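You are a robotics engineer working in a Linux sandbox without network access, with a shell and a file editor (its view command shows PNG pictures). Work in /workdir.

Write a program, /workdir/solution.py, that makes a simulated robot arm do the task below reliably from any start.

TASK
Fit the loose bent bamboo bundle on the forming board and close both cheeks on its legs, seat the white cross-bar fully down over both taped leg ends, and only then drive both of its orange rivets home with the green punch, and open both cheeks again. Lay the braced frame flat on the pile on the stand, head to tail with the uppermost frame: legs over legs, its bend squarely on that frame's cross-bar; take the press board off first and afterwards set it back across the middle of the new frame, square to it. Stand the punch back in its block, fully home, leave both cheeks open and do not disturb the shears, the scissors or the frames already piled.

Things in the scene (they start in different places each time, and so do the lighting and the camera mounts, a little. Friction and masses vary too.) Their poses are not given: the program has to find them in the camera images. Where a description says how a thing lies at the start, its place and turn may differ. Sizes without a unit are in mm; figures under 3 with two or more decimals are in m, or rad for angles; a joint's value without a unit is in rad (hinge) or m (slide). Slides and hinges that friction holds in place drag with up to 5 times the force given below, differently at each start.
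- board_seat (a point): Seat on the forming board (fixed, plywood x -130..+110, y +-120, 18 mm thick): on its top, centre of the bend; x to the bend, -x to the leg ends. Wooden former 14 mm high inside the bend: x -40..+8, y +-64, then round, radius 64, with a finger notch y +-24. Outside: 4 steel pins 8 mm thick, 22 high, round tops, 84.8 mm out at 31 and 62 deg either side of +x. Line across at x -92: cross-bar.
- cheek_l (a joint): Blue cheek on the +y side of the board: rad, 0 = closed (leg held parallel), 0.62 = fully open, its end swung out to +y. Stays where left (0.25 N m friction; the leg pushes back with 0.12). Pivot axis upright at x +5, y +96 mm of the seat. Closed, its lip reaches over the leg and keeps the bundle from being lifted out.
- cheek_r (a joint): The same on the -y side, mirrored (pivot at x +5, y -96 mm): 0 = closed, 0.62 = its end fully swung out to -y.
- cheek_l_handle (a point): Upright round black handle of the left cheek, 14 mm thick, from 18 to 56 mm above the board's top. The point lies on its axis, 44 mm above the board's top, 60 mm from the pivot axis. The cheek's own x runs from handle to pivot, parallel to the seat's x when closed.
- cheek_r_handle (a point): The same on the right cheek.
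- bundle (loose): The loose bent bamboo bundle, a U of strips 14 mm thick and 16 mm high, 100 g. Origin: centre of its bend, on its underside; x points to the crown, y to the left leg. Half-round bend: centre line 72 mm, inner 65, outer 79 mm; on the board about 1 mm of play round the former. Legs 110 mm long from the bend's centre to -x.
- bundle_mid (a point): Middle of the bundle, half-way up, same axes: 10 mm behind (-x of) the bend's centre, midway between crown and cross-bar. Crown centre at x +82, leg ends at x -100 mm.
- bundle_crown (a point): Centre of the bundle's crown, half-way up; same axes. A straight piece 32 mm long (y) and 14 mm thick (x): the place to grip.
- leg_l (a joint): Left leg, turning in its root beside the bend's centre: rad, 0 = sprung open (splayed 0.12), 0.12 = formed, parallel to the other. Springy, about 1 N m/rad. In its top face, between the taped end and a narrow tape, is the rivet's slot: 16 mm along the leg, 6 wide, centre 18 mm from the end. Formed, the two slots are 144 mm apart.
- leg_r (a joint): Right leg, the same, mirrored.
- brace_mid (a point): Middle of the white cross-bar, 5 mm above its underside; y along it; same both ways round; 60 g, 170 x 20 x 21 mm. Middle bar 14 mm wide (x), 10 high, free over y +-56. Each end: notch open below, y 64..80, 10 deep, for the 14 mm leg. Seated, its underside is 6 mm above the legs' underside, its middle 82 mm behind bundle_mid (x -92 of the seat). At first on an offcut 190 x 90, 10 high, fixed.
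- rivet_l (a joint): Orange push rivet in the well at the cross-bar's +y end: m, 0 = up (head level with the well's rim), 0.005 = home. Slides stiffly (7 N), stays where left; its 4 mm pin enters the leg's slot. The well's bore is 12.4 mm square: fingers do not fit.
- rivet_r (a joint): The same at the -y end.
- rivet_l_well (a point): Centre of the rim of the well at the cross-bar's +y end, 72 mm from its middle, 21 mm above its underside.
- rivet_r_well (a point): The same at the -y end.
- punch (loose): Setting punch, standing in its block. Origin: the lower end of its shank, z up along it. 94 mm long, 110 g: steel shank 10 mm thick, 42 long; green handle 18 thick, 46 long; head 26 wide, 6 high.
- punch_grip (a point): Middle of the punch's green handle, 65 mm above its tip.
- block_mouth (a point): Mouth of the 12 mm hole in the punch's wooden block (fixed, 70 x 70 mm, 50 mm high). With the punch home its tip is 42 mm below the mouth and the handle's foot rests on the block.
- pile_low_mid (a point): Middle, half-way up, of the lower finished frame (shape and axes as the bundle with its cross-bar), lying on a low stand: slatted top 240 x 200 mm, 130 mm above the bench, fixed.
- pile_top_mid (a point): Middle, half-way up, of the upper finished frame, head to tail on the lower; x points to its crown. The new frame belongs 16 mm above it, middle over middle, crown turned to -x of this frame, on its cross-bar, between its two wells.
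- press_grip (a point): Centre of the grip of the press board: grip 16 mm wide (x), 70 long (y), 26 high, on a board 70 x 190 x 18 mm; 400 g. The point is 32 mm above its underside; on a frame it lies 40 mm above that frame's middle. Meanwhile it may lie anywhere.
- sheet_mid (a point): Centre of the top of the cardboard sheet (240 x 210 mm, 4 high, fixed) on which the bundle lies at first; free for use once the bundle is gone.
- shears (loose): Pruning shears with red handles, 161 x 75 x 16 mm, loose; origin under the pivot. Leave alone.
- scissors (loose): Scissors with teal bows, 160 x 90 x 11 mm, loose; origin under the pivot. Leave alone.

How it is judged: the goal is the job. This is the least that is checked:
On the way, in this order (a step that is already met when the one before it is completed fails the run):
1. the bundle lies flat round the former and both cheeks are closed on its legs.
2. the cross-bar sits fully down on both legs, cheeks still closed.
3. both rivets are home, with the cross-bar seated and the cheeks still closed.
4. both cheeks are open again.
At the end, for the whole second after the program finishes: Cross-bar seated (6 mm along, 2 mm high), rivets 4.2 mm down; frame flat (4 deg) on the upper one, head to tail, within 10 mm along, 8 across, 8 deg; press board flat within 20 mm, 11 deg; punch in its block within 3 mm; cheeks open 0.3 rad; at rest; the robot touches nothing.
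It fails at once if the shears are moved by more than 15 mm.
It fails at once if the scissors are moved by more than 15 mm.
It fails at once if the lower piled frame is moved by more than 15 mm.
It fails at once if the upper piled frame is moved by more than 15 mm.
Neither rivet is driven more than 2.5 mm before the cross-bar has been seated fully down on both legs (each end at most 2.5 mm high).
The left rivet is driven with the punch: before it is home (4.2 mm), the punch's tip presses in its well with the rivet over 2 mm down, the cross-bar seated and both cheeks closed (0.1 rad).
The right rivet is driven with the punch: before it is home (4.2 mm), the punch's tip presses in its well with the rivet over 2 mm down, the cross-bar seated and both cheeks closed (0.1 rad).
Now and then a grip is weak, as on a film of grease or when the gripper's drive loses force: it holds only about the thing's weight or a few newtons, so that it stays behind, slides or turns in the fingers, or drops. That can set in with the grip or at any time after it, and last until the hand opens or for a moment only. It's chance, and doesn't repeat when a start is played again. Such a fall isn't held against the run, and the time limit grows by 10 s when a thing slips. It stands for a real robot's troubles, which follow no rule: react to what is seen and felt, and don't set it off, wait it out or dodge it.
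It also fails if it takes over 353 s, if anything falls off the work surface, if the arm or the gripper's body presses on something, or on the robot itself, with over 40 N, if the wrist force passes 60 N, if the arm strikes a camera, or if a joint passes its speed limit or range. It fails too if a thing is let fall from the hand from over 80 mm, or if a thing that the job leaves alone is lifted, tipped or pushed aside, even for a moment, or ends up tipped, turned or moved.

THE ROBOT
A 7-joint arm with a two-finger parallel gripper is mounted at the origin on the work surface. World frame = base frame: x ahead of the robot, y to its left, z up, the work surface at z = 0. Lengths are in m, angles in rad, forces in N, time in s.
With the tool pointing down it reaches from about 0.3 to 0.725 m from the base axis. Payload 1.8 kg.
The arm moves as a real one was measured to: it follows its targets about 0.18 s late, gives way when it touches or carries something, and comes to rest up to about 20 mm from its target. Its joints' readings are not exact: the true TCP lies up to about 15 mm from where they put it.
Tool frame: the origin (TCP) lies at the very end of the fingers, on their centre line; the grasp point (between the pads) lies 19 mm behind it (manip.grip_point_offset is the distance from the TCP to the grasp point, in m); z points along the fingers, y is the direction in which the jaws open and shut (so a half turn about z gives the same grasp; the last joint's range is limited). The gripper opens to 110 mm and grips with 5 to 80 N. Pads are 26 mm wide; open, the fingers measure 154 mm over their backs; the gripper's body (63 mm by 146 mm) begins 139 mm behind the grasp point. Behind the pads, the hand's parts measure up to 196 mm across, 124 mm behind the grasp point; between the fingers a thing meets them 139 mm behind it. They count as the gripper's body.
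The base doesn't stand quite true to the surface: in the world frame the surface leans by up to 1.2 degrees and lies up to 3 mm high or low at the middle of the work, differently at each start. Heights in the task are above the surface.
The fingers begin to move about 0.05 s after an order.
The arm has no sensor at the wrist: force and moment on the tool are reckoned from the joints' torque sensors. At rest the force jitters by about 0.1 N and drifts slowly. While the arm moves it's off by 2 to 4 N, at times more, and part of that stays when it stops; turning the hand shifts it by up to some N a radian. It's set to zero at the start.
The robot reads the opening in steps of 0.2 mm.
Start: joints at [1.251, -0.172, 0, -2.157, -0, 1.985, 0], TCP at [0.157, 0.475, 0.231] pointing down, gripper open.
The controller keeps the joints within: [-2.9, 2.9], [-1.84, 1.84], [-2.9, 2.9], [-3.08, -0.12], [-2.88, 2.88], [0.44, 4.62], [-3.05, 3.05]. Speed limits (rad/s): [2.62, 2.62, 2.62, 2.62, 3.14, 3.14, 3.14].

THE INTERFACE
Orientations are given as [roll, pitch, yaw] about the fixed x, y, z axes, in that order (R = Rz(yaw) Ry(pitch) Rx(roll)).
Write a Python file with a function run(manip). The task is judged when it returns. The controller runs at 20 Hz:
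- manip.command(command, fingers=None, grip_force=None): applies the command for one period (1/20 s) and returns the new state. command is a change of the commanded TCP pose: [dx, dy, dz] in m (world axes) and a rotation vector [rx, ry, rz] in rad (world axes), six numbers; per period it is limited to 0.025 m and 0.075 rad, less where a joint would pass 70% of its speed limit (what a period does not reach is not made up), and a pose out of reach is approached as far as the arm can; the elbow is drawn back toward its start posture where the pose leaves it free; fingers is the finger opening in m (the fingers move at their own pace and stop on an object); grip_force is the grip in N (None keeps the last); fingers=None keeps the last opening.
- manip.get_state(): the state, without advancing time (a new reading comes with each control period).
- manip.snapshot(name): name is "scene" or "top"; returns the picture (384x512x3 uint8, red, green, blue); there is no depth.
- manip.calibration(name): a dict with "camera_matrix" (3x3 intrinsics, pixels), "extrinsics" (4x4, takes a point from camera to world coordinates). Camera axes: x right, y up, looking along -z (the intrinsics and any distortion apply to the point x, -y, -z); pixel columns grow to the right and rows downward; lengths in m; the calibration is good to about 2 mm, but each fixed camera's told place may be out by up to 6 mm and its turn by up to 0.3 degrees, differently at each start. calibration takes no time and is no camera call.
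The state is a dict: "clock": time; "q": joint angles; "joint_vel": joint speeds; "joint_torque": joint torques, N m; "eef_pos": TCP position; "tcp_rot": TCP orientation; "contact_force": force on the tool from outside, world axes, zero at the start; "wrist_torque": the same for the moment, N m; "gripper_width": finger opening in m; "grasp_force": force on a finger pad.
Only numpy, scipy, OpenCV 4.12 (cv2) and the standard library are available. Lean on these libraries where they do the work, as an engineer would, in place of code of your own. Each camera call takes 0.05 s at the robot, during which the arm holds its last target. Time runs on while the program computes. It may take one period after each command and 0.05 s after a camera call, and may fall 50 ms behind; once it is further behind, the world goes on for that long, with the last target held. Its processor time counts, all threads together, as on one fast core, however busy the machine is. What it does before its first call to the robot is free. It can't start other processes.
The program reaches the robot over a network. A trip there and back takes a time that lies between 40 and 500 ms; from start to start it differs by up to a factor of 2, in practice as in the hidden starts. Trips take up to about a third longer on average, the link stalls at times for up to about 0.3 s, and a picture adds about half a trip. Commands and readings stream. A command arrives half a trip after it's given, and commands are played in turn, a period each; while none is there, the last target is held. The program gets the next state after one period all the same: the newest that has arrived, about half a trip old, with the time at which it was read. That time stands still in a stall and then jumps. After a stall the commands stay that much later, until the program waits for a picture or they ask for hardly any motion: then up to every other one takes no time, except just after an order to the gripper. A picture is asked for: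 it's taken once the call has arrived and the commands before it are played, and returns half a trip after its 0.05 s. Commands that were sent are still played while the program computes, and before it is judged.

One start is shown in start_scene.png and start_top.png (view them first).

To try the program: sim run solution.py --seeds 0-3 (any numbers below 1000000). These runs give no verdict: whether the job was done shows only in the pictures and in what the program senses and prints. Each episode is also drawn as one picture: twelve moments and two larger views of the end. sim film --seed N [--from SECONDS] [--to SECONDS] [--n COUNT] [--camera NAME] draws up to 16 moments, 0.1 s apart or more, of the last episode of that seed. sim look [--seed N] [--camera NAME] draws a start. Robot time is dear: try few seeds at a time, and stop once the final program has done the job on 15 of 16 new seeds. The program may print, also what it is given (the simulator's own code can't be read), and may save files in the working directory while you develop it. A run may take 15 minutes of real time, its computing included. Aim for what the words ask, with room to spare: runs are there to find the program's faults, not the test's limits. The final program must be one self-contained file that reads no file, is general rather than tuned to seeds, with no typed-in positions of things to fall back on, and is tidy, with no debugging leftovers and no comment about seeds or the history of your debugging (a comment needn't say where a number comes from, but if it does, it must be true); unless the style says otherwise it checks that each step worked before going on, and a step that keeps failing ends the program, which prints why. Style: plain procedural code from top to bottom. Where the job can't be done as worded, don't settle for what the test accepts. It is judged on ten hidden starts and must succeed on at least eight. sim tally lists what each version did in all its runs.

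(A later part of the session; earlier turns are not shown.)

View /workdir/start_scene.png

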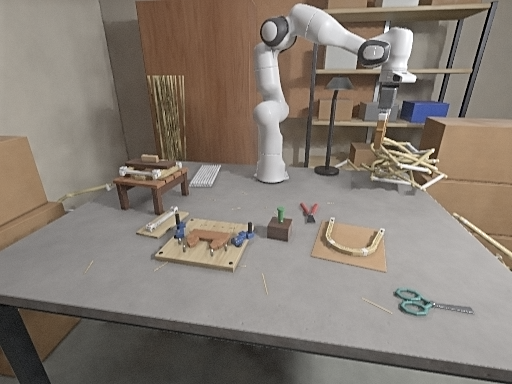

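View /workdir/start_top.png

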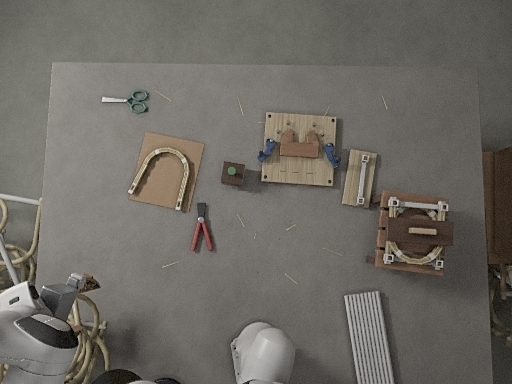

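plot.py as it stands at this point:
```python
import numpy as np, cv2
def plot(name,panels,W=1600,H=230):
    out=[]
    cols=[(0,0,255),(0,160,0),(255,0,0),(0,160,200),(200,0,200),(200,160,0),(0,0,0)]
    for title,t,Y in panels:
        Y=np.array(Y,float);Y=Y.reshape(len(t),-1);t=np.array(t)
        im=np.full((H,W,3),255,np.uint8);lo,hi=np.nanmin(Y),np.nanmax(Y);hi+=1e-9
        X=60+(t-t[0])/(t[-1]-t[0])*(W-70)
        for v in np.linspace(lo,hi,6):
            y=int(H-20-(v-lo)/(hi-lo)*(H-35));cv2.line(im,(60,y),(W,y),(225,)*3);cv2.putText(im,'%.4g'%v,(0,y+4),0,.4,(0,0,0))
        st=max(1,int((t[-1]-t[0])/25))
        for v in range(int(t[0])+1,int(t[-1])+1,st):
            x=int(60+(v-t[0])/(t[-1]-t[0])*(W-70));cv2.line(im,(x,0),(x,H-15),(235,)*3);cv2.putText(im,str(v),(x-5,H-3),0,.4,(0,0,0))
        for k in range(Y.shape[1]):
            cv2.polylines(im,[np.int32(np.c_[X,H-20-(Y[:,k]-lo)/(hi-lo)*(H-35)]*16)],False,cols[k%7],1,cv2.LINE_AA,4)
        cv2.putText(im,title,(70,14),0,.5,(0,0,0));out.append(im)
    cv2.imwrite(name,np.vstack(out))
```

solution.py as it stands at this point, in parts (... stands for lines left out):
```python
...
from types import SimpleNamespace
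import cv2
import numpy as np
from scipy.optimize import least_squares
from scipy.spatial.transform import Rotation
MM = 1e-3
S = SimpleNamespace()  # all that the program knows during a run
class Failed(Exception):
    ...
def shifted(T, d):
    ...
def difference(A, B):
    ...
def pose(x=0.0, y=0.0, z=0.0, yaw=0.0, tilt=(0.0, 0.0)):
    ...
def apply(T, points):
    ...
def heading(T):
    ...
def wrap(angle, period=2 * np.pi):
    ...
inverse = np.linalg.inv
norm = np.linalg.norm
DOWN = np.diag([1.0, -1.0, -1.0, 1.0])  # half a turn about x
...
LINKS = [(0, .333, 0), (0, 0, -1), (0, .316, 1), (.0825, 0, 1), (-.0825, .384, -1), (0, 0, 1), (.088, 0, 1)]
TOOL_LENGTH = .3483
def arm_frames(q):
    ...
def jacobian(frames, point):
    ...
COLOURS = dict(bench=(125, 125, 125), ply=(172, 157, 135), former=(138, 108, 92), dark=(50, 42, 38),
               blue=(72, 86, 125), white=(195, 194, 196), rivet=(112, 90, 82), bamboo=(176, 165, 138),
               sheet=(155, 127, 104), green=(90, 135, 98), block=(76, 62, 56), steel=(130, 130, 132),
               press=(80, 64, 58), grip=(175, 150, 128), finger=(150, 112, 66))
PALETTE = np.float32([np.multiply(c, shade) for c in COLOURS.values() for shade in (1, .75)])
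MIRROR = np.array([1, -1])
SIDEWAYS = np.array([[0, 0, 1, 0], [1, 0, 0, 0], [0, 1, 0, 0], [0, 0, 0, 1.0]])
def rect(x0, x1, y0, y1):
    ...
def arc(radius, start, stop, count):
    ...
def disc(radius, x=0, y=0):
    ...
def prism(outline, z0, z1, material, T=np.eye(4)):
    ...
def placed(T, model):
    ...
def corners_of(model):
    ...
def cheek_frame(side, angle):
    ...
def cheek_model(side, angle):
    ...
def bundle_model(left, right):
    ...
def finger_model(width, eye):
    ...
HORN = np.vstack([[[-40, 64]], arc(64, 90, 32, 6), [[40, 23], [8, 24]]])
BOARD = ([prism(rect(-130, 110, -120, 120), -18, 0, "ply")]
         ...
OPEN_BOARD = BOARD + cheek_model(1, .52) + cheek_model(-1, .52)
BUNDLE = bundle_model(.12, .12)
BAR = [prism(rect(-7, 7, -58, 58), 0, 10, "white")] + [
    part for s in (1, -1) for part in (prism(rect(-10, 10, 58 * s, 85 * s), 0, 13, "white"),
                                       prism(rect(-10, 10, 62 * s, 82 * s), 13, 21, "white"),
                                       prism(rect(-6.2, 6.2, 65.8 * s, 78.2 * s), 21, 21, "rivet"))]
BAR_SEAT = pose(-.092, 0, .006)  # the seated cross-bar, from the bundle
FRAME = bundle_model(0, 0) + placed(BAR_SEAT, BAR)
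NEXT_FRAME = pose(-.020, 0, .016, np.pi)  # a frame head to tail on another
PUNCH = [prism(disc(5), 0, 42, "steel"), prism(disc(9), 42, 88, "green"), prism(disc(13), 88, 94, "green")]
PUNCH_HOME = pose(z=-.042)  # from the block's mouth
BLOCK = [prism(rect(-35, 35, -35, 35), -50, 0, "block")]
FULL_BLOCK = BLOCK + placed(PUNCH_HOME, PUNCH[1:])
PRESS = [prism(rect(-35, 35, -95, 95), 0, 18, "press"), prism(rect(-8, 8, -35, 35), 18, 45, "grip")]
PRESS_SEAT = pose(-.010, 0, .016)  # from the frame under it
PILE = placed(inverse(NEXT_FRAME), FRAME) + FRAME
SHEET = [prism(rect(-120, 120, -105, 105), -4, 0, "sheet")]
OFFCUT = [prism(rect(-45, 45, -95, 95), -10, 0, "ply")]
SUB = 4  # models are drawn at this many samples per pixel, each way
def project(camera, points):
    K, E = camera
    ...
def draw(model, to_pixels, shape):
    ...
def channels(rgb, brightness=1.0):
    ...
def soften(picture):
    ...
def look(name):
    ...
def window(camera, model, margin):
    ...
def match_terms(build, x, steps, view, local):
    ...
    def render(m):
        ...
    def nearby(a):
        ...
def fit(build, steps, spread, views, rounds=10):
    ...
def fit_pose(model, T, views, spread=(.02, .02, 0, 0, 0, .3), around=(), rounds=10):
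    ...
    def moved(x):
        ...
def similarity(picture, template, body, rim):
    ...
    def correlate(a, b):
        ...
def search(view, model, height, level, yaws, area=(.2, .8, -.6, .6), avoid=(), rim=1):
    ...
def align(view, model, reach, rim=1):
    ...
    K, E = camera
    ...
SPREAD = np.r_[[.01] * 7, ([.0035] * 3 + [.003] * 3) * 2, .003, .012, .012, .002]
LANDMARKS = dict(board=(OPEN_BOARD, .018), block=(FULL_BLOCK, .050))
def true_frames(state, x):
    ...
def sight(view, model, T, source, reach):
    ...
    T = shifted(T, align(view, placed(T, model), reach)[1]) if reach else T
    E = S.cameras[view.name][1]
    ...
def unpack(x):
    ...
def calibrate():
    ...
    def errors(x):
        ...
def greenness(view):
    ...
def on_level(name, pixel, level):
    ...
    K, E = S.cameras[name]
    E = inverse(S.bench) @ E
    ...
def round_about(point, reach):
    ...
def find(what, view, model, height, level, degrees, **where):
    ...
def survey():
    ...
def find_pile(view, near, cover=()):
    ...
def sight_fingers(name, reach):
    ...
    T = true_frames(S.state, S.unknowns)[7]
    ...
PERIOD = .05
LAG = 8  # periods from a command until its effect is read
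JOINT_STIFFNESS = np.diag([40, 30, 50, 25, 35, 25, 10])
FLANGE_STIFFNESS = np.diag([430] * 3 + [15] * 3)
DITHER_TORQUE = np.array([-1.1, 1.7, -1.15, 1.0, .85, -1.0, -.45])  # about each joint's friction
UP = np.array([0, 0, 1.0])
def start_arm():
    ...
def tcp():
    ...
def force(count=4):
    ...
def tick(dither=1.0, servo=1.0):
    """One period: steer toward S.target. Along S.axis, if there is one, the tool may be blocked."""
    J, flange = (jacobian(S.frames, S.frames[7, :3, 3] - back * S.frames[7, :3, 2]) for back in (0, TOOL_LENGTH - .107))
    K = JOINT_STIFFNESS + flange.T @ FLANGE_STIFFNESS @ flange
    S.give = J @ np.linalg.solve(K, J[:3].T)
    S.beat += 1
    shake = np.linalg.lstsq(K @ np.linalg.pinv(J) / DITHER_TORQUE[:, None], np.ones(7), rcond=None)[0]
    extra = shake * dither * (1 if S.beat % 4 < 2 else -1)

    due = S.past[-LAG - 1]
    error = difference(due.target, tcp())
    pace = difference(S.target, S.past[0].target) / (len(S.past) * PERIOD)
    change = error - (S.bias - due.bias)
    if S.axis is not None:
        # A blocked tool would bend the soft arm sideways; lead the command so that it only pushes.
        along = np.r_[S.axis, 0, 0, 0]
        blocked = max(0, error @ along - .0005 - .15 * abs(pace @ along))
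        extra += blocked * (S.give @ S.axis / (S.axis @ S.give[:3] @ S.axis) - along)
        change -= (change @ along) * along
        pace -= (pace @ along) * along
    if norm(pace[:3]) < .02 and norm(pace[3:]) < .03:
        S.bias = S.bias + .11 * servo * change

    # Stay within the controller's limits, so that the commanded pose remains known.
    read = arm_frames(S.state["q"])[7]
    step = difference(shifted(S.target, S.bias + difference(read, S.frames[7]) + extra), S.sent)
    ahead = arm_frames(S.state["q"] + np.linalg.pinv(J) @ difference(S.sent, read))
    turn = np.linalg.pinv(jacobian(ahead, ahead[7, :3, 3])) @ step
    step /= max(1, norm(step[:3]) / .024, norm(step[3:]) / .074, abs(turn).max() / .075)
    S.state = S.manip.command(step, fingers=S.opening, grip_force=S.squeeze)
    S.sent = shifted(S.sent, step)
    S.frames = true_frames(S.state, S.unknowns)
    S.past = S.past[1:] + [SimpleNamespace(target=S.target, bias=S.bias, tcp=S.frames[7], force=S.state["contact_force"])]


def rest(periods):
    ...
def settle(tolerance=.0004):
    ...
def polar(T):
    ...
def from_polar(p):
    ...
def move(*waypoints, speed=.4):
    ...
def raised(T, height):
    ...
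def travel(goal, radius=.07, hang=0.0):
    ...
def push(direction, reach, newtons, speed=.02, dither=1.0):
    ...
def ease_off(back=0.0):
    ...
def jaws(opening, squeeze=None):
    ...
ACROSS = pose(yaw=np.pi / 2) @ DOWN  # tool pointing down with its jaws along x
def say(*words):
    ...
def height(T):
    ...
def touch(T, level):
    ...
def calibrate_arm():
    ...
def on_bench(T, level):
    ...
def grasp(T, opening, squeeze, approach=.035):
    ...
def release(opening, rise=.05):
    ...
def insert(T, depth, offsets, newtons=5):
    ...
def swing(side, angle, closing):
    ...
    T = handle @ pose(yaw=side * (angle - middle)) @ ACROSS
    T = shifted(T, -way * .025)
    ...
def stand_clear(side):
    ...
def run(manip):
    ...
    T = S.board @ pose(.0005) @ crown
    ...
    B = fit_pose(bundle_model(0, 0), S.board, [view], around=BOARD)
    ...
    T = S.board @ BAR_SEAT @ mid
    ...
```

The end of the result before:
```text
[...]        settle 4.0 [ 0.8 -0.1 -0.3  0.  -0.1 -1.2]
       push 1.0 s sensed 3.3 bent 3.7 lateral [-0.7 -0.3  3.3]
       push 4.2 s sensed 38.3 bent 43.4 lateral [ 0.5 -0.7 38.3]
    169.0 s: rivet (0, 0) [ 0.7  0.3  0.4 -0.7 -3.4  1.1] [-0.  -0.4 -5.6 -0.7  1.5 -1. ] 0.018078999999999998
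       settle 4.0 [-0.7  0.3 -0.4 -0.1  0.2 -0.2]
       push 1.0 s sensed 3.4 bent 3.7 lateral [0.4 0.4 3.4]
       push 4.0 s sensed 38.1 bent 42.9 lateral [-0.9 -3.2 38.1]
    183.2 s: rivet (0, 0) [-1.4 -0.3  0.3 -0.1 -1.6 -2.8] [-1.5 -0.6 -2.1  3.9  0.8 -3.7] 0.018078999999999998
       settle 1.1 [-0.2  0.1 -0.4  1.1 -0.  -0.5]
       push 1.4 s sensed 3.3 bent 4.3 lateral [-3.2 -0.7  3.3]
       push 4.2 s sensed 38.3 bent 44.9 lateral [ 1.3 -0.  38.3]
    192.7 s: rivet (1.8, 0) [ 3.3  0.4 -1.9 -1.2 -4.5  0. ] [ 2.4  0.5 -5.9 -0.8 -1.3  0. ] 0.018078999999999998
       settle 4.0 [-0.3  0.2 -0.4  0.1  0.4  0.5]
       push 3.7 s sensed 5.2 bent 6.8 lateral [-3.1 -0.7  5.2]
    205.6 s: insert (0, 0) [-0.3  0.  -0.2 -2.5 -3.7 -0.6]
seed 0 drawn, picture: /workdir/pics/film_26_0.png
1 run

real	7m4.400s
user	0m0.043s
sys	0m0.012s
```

```bash
cd /workdir; cat > t9.py <<'E'
exec(open('lg.py').read())
log,ims=load(34657);curves(log,146,208)
o=[]
for v in ims[9:]:
    print(v.name,v.t);S.cameras=v.S['cameras']
    m=placed(S.board,BOARD+FRAME)
    low,(w,h),area=window(S.cameras[v.name],m,8);o.append(cv2.resize(v.raw[area],None,fx=5,fy=5,interpolation=cv2.INTER_CUBIC))
sheet(o,'m0.png')
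# edge straightness
for s in (0,2,4,6):
  im,c=pickle.load(open(f'd/s{s}.pk','rb'))
  for n,rows,cols in(('scene',(290,383),range(5,500,3)),('top',(55,90),range(75,445,3))):
    g=cv2.GaussianBlur(np.mean(im[n],(0,3)),(0,0),1);d=np.diff(g,axis=0)[rows[0]:rows[1]]*(-1 if n=='scene' else 1)
    x=np.array(cols);i=d[1:-1,x].argmax(0)+1;a,b,e=d[i-1,x],d[i,x],d[i+1,x];y=i+.5*(a-e)/(a-2*b+e)
    X=(x-256)/256;r=least_squares(lambda p:np.polyval(p,X)-y,np.r_[0,np.polyfit(X,y,1)],loss='cauchy',f_scale=.3);print(n,r.x,np.median(abs(r.fun)))
E
python3 t9.py
```

View /workdir/m0.png

View /workdir/pl.png

```text
top 102.9833
scene 102.9833
top 147.9333
scene 147.9333
scene 156.2583
scene 163.525
scene 177.7917
scene 186.75
top 211.475
scene 211.475
scene [ 0.05 41.28 48.62] 0.15559339455725762
top [ 0.24 -0.52 13.94] 0.033049300497204115
scene [ 0.04 36.17 41.77] 0.13307249110770947
top [-0.08  6.83 16.57] 0.06804128159683742
scene [-0.01 34.05 49.41] 0.13696773990879763
top [-0.51  2.64 20.68] 0.09296297594638858
scene [ 0.1  35.36 51.5 ] 0.10560206030974584
top [ 0.68  2.   15.96] 0.055662412937937944
```

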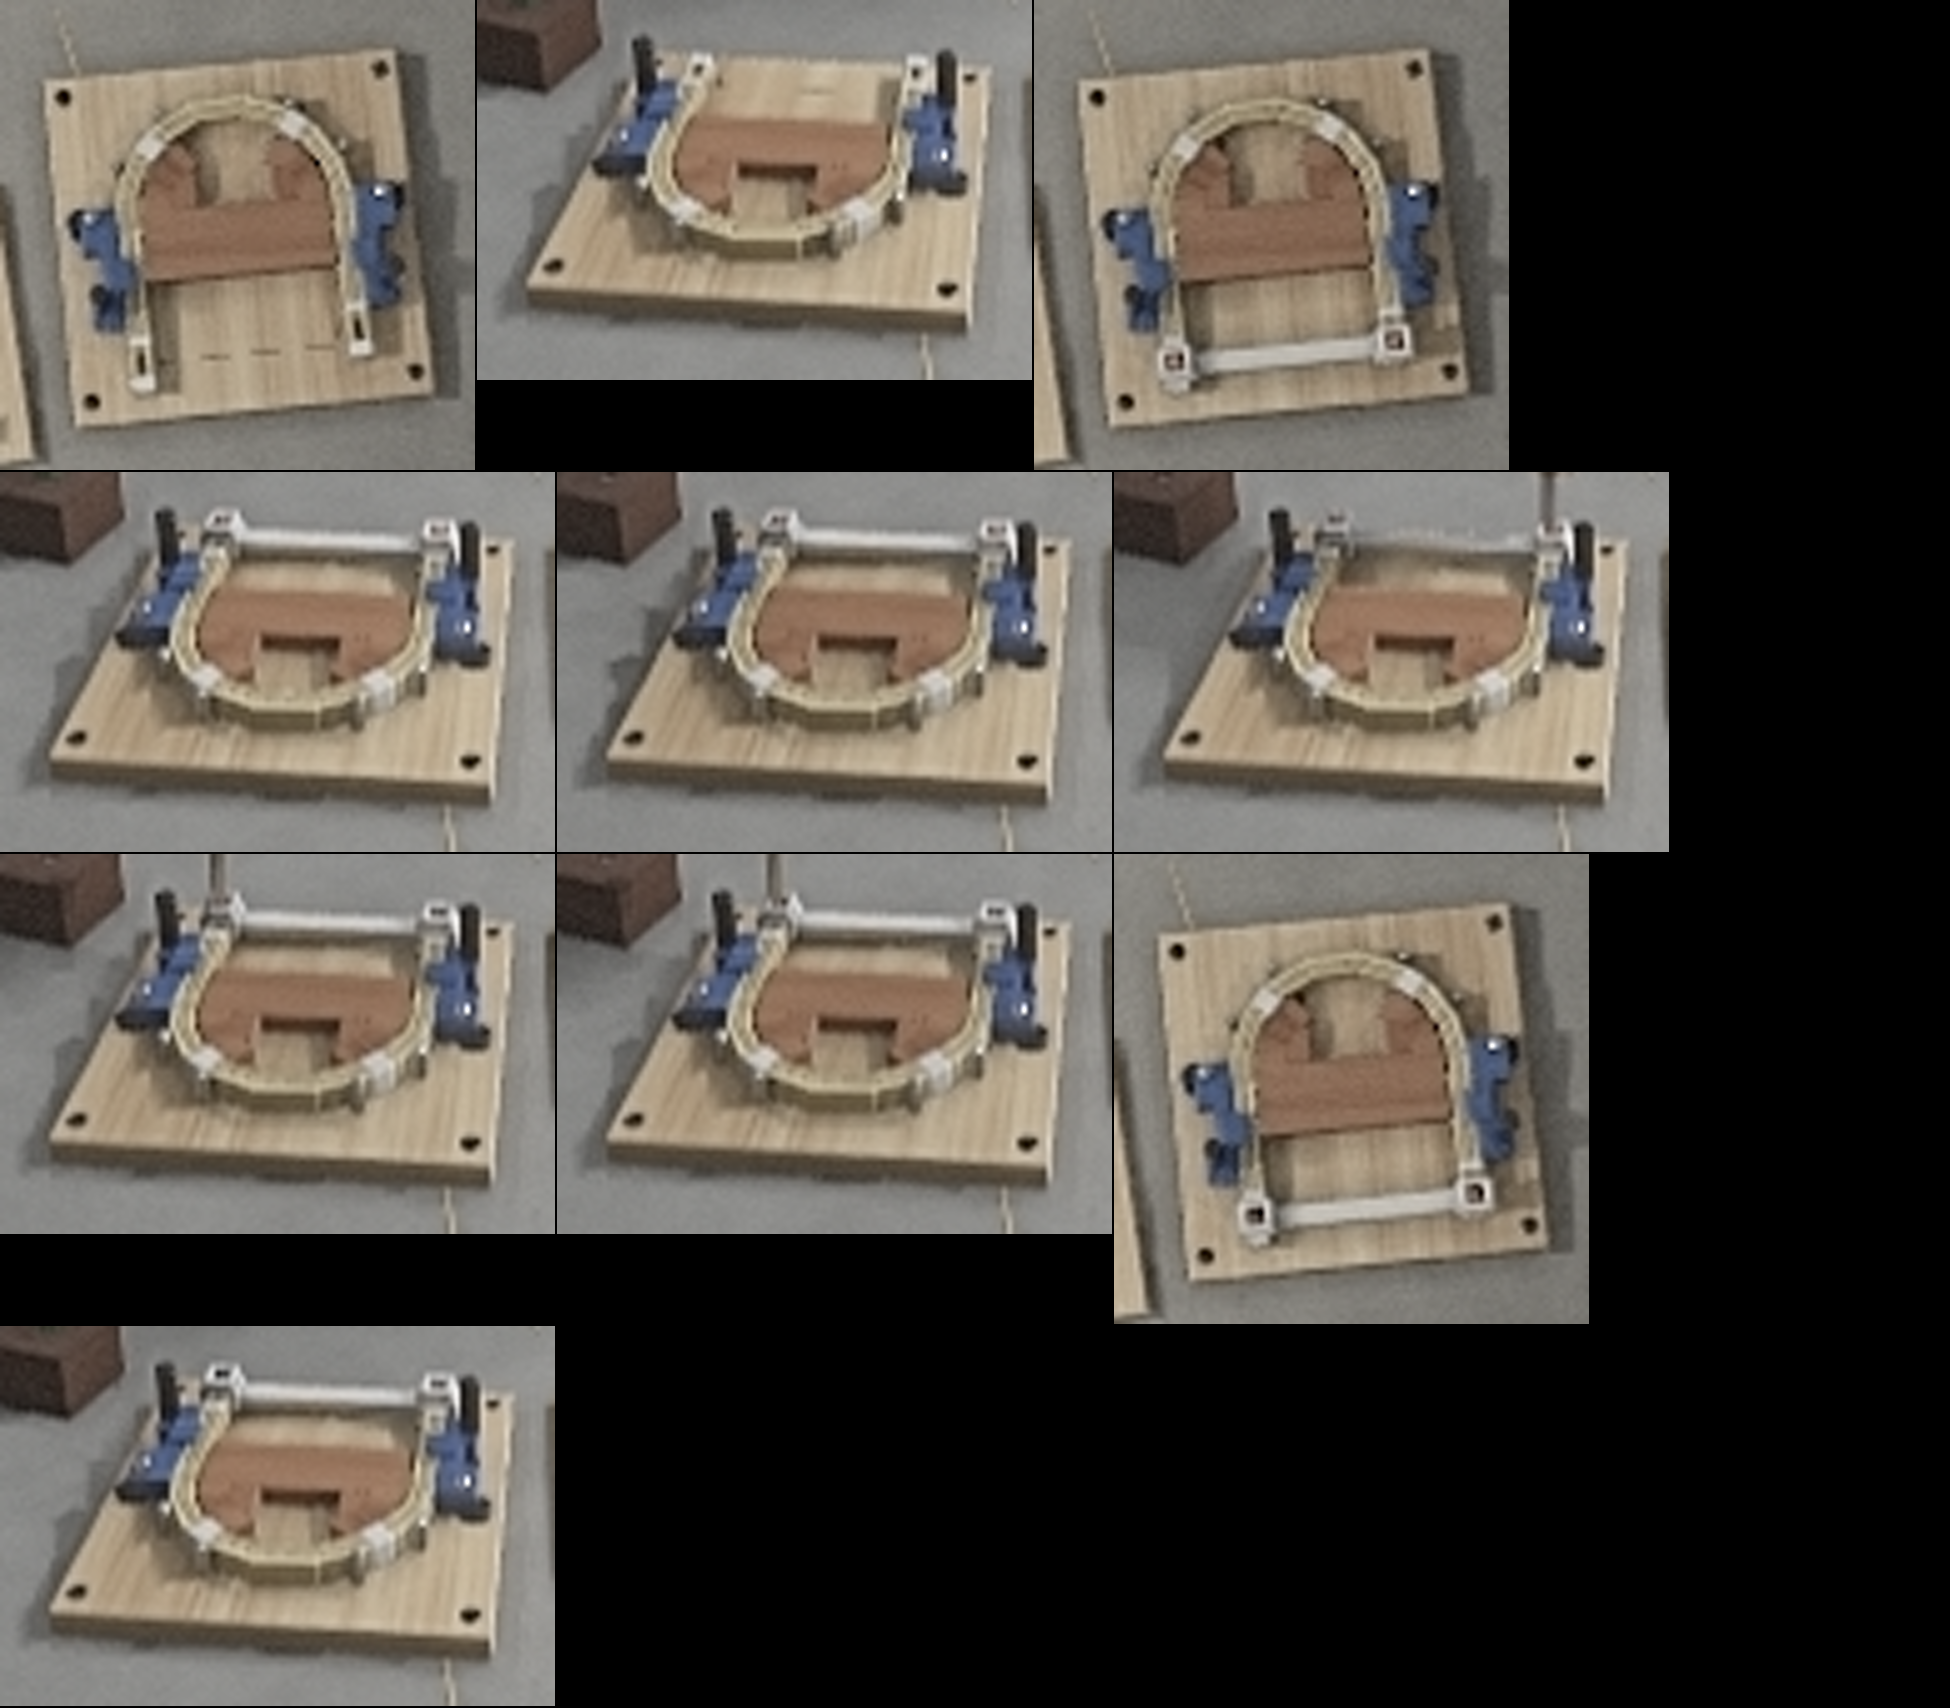

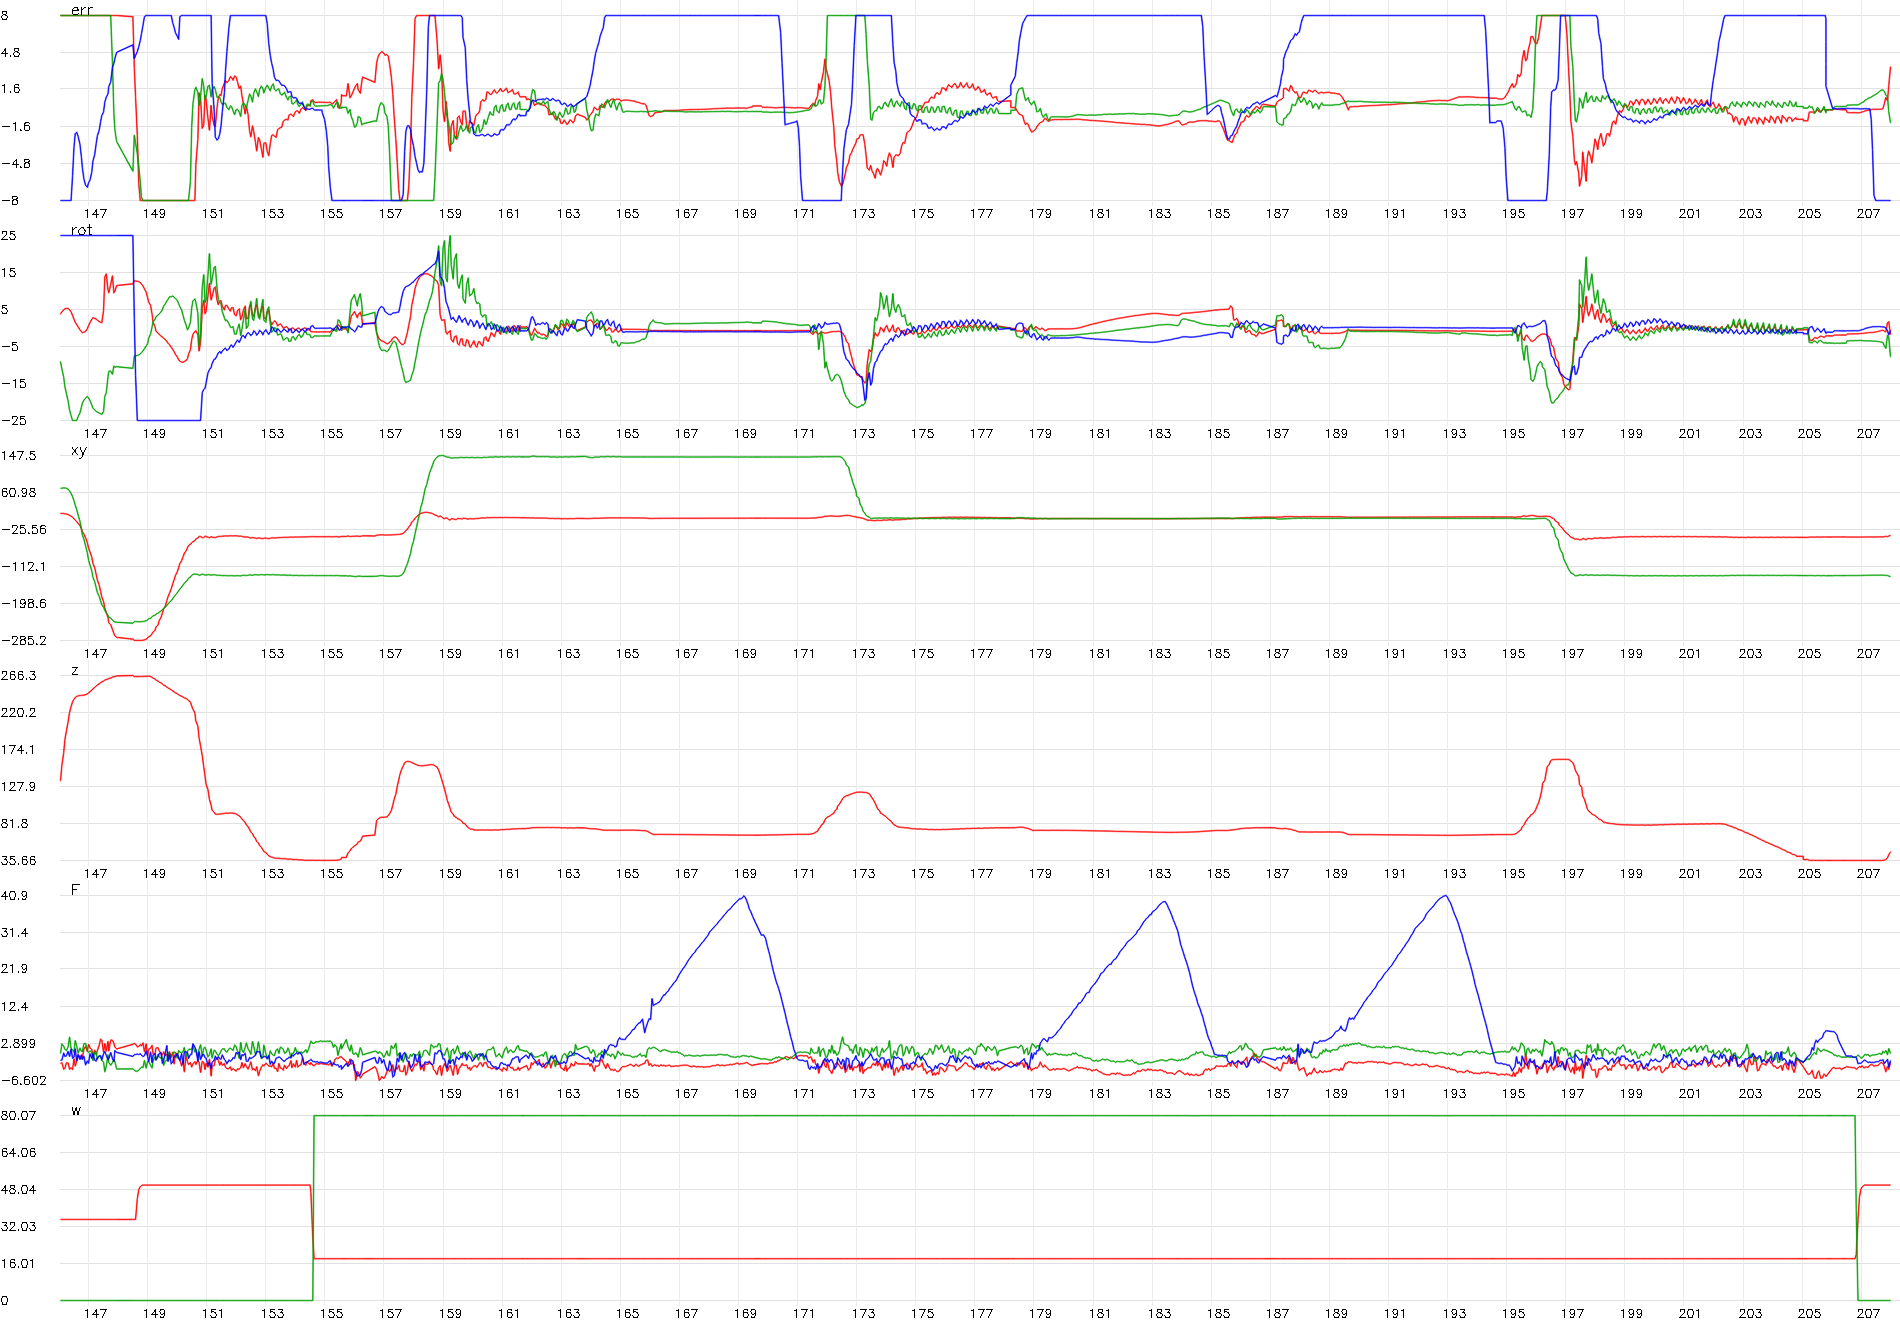

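```bash
cd /workdir; cat > t10.py <<'E'
exec(open('lg.py').read())
log,ims=load(34657);S.unknowns[:23]=0;S.unknowns[23:]=[.58,0,0,.6,-.25,0];x0=S.unknowns.copy();cams,bench,th=unpack(x0)
def ik(T):
    q=np.array([np.arctan2(T[1,3],T[0,3]),.2,0,-2,0,2.2,-1.])
    for i in range(60):
        F=arm_frames(q);J=jacobian(F,F[7,:3,3]);Jp=np.linalg.pinv(J);q=q+.5*Jp@difference(T,F[7])-.3*(np.eye(7)-Jp@J)@(q*[0,0,1,0,0,0,0])
    F=arm_frames(q);assert norm(difference(T,F[7]))<1e-3,T
    tq=jacobian(F,F[6,:3,3])[2]*45;tq[1]*=1.6
    return dict(q=q,joint_torque=tq)
def jac(f):
    return np.array([(f(x0+d*1e-5)-f(x0-d*1e-5))/2e-5 for d in np.eye(len(x0))]).T
def see(n,get,c):
    T=get(x0)@pose(*c);E=cams[n][1];ray=T[:3,3]-E[:3,3];ray/=norm(ray);R=Rotation.align_vectors([ray],[E[:3,2]])[0].as_matrix()@E[:3,:3]
    ax=np.eye(4);ax[:3,:3]=R;ax[:3,3]=T[:3,3];m=inverse(get(x0))@ax;seen=inverse(ax)@E
    return jac(lambda x:difference(seen@inverse(unpack(x)[0][n][1])@get(x)@m,np.eye(4)))/np.array([.6,.6,15,20,20,6])[:,None]*1e3
def fing(n,T):st=ik(T@DOWN);return see(n,lambda x:true_frames(st,x)[7],(0,0,-.07))
def feel(p,ax,sd=.0003):
    st=ik(th['board']@pose(*p)@ACROSS);return jac(lambda x:difference(inverse(unpack(x)[2]['board'])@true_frames(st,x)[7],np.eye(4))[ax])/sd
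def err(p):
    st=ik(pose(*p)@ACROSS);u=project(cams['top'],np.array(p))
    def f(x):
        S.cameras,S.bench,_=unpack(x);d=difference(true_frames(st,x)[7],S.bench);return np.r_[true_frames(st,x)[7][:3,3]-on_level('top',u,p[2]),d[3:]]
    return jac(f)
E=[(p,err(p)) for p in ((.49,0,.09),(.65,0,.02),(.6,.22,.01),(.6,-.25,.05),(.49,.4,.005),(.5,-.42,.17))]
base=[np.diag(1/np.r_[SPREAD,[1]*6])]+[see(n,lambda x:unpack(x)[2][k],(0,0,0)) for n in cams for k in th]
sc=[fing('scene',pose(.66,-.04,.15,0)),fing('scene',pose(.66,.04,.15,1.57)),fing('scene',pose(.4,0,.11,.5))]
near=[fing(n,pose(.32,0,.14,1.57,(-.6,0))) for n in cams]
nar=[fing('top',pose(.75,s*.08,.3,1.57,(-.6*s,-.4))) for s in(1,-1)];wide=[fing('top',pose(.72,s*.28,.3,1.57,(-.35*s,-.4))) for s in(1,-1)]
low=[fing('top',pose(.68,s*.28,.14,1.57,(-.4*s,-.3))) for s in(1,-1)]
z3=[feel((-.095,0,0),[2]),feel((.072,0,0),[2]),feel((-.15,.4,-.014),[2])];z2=[feel((-.016,0,0),[2]),z3[2]];fx=[feel((-.016,0,0),[0])];fy=[feel((-.055,0,.028),[1],.0004)]
for n,R in dict(old=sc+near+nar+z3,fx=sc+near+nar+z3+fx,wide=sc+near+wide+z3+fx,z2=sc+near+wide+z2+fx,fy=sc+near+wide+z2+fx+fy,fewer=sc[:2]+near+wide+z2+fx+fy,nonear=sc+wide+z2+fx+fy,onewide=sc+near+wide[:1]+z2+fx+fy).items():
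    J=np.vstack(base+R);C=inverse(J.T@J);print(n.ljust(8),*[np.sqrt(np.diag(e@C@e.T))[:3].round(4)*1e3 for p,e in E],np.sqrt(np.diag(E[0][1]@C@E[0][1].T))[3:]*1e3)
E
python3 t10.py
cat > e5.py.tail <<'E'
def run(manip):
    global DITHER_TORQUE,KP,KI
    import pickle
    S.manip=manip;S.unknowns=np.zeros(29);S.bench=np.eye(4);start_arm();out=[]
    move(pose(.55,.07,.14)@ACROSS);settle()
    k=1
    for dt,KP,KI in (([1.7,1.0],0,.11),([2.3,1.0],0,.11),([2.1,1.3],0,.11),([1.7,1.],.5,.11),([2.1,1.3],.4,.11),([2.1,1.3],.4,.07)):
        DITHER_TORQUE[[1,3]]=dt;DITHER_TORQUE[5]=-1.0 if dt[1]<1.2 else -1.15;k=-k
        T=pose(.55,.07*k,.14)@ACROSS;move(raised(S.target,.03),raised(T,.03),T);L=[]
        for i in range(70):tick();L.append(difference(S.frames[7],S.target))
        for i in range(50):S.target=shifted(S.target,-UP*.0005*(i<30));tick();L.append(difference(S.frames[7],S.target))
        out.append(L)
    pickle.dump(out,open('d/e5.pk','wb'))
E
python3 - <<'E'
s=open('all.py').read();s=s[:s.index('def run(')]+open('e5.py.tail').read()
s=s.replace("        S.bias = S.bias + .11 * servo * change","        S.bias = S.bias + KI * servo * change\n        extra += KP*servo*error").replace("LAG = 8","KP=0;KI=.11;LAG = 8")
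open('e5.py','w').write(s)
E
time sim run e5.py --seeds 4; python3 -c "
import pickle,numpy as np
from plot import plot
o=np.array(pickle.load(open('d/e5.pk','rb')))*1e3;plot('pl.png',[(str(i),np.arange(120)*.05,np.c_[L[:,:3],L[:,4]/4].clip(-4,4)) for i,L in enumerate(o)],W=1400,H=240)"
```

View /workdir/pl.png

```text
old      [0.7 0.6 0.3] [0.8 0.9 0.3] [0.8 1.1 0.3] [0.8 1.  0.6] [1.  1.4 0.3] [0.9 1.3 1.2] [2228815.74 2228822.21       0.  ]
fx       [0.5 0.5 0.3] [0.6 0.9 0.3] [0.7 1.1 0.3] [0.6 1.  0.6] [0.9 1.4 0.3] [0.9 1.2 1.2] [2187581.23 2187587.99       0.  ]
wide     [0.5 0.5 0.3] [0.5 0.9 0.3] [0.6 1.  0.3] [0.6 0.9 0.6] [0.9 1.2 0.3] [0.7 1.1 1.2] [2189770.23 2189776.56       0.  ]
z2       [0.5 0.5 0.6] [0.5 0.9 0.7] [0.6 1.  0.8] [0.6 1.  0.7] [0.9 1.2 0.5] [0.8 1.1 1.5] [2200731.09 2200737.46       0.  ]
fy       [0.5 0.4 0.6] [0.5 0.7 0.7] [0.6 0.8 0.8] [0.6 0.8 0.7] [0.8 1.1 0.5] [0.8 1.  1.5] [2125452.98 2125458.16       0.  ]
fewer    [0.5 0.5 0.6] [0.5 0.7 0.8] [0.7 0.9 0.8] [0.6 0.8 0.7] [0.9 1.1 0.5] [0.8 1.  1.5] [2261764.14 2261770.13       0.  ]
nonear   [0.7 0.5 0.6] [0.6 0.7 0.8] [0.7 0.9 0.8] [0.7 0.8 0.7] [1.  1.1 0.5] [0.9 1.  1.5] [2327054.26 2327060.02       0.  ]
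onewide  [0.5 0.5 0.6] [0.6 0.7 0.8] [0.6 0.9 0.8] [0.8 0.9 0.7] [0.9 1.2 0.5] [1.3 1.3 1.5] [2399994.21 2400000.62       0.  ]
seed 4: ran (54.92 s)
  peaks (forces smoothed over 0.04 s; joint_speed as a share of its limit): {'wrist_N': 1.96, 'joint_speed': 0.3}
  printed:
       settle 3.6 [ 0.2 -0.1 -0.4 -0.4  1.   1.4]
seed 4 drawn, picture: /workdir/pics/film_27_4.png
1 run

real	0m55.655s
user	0m0.039s
sys	0m0.004s
```

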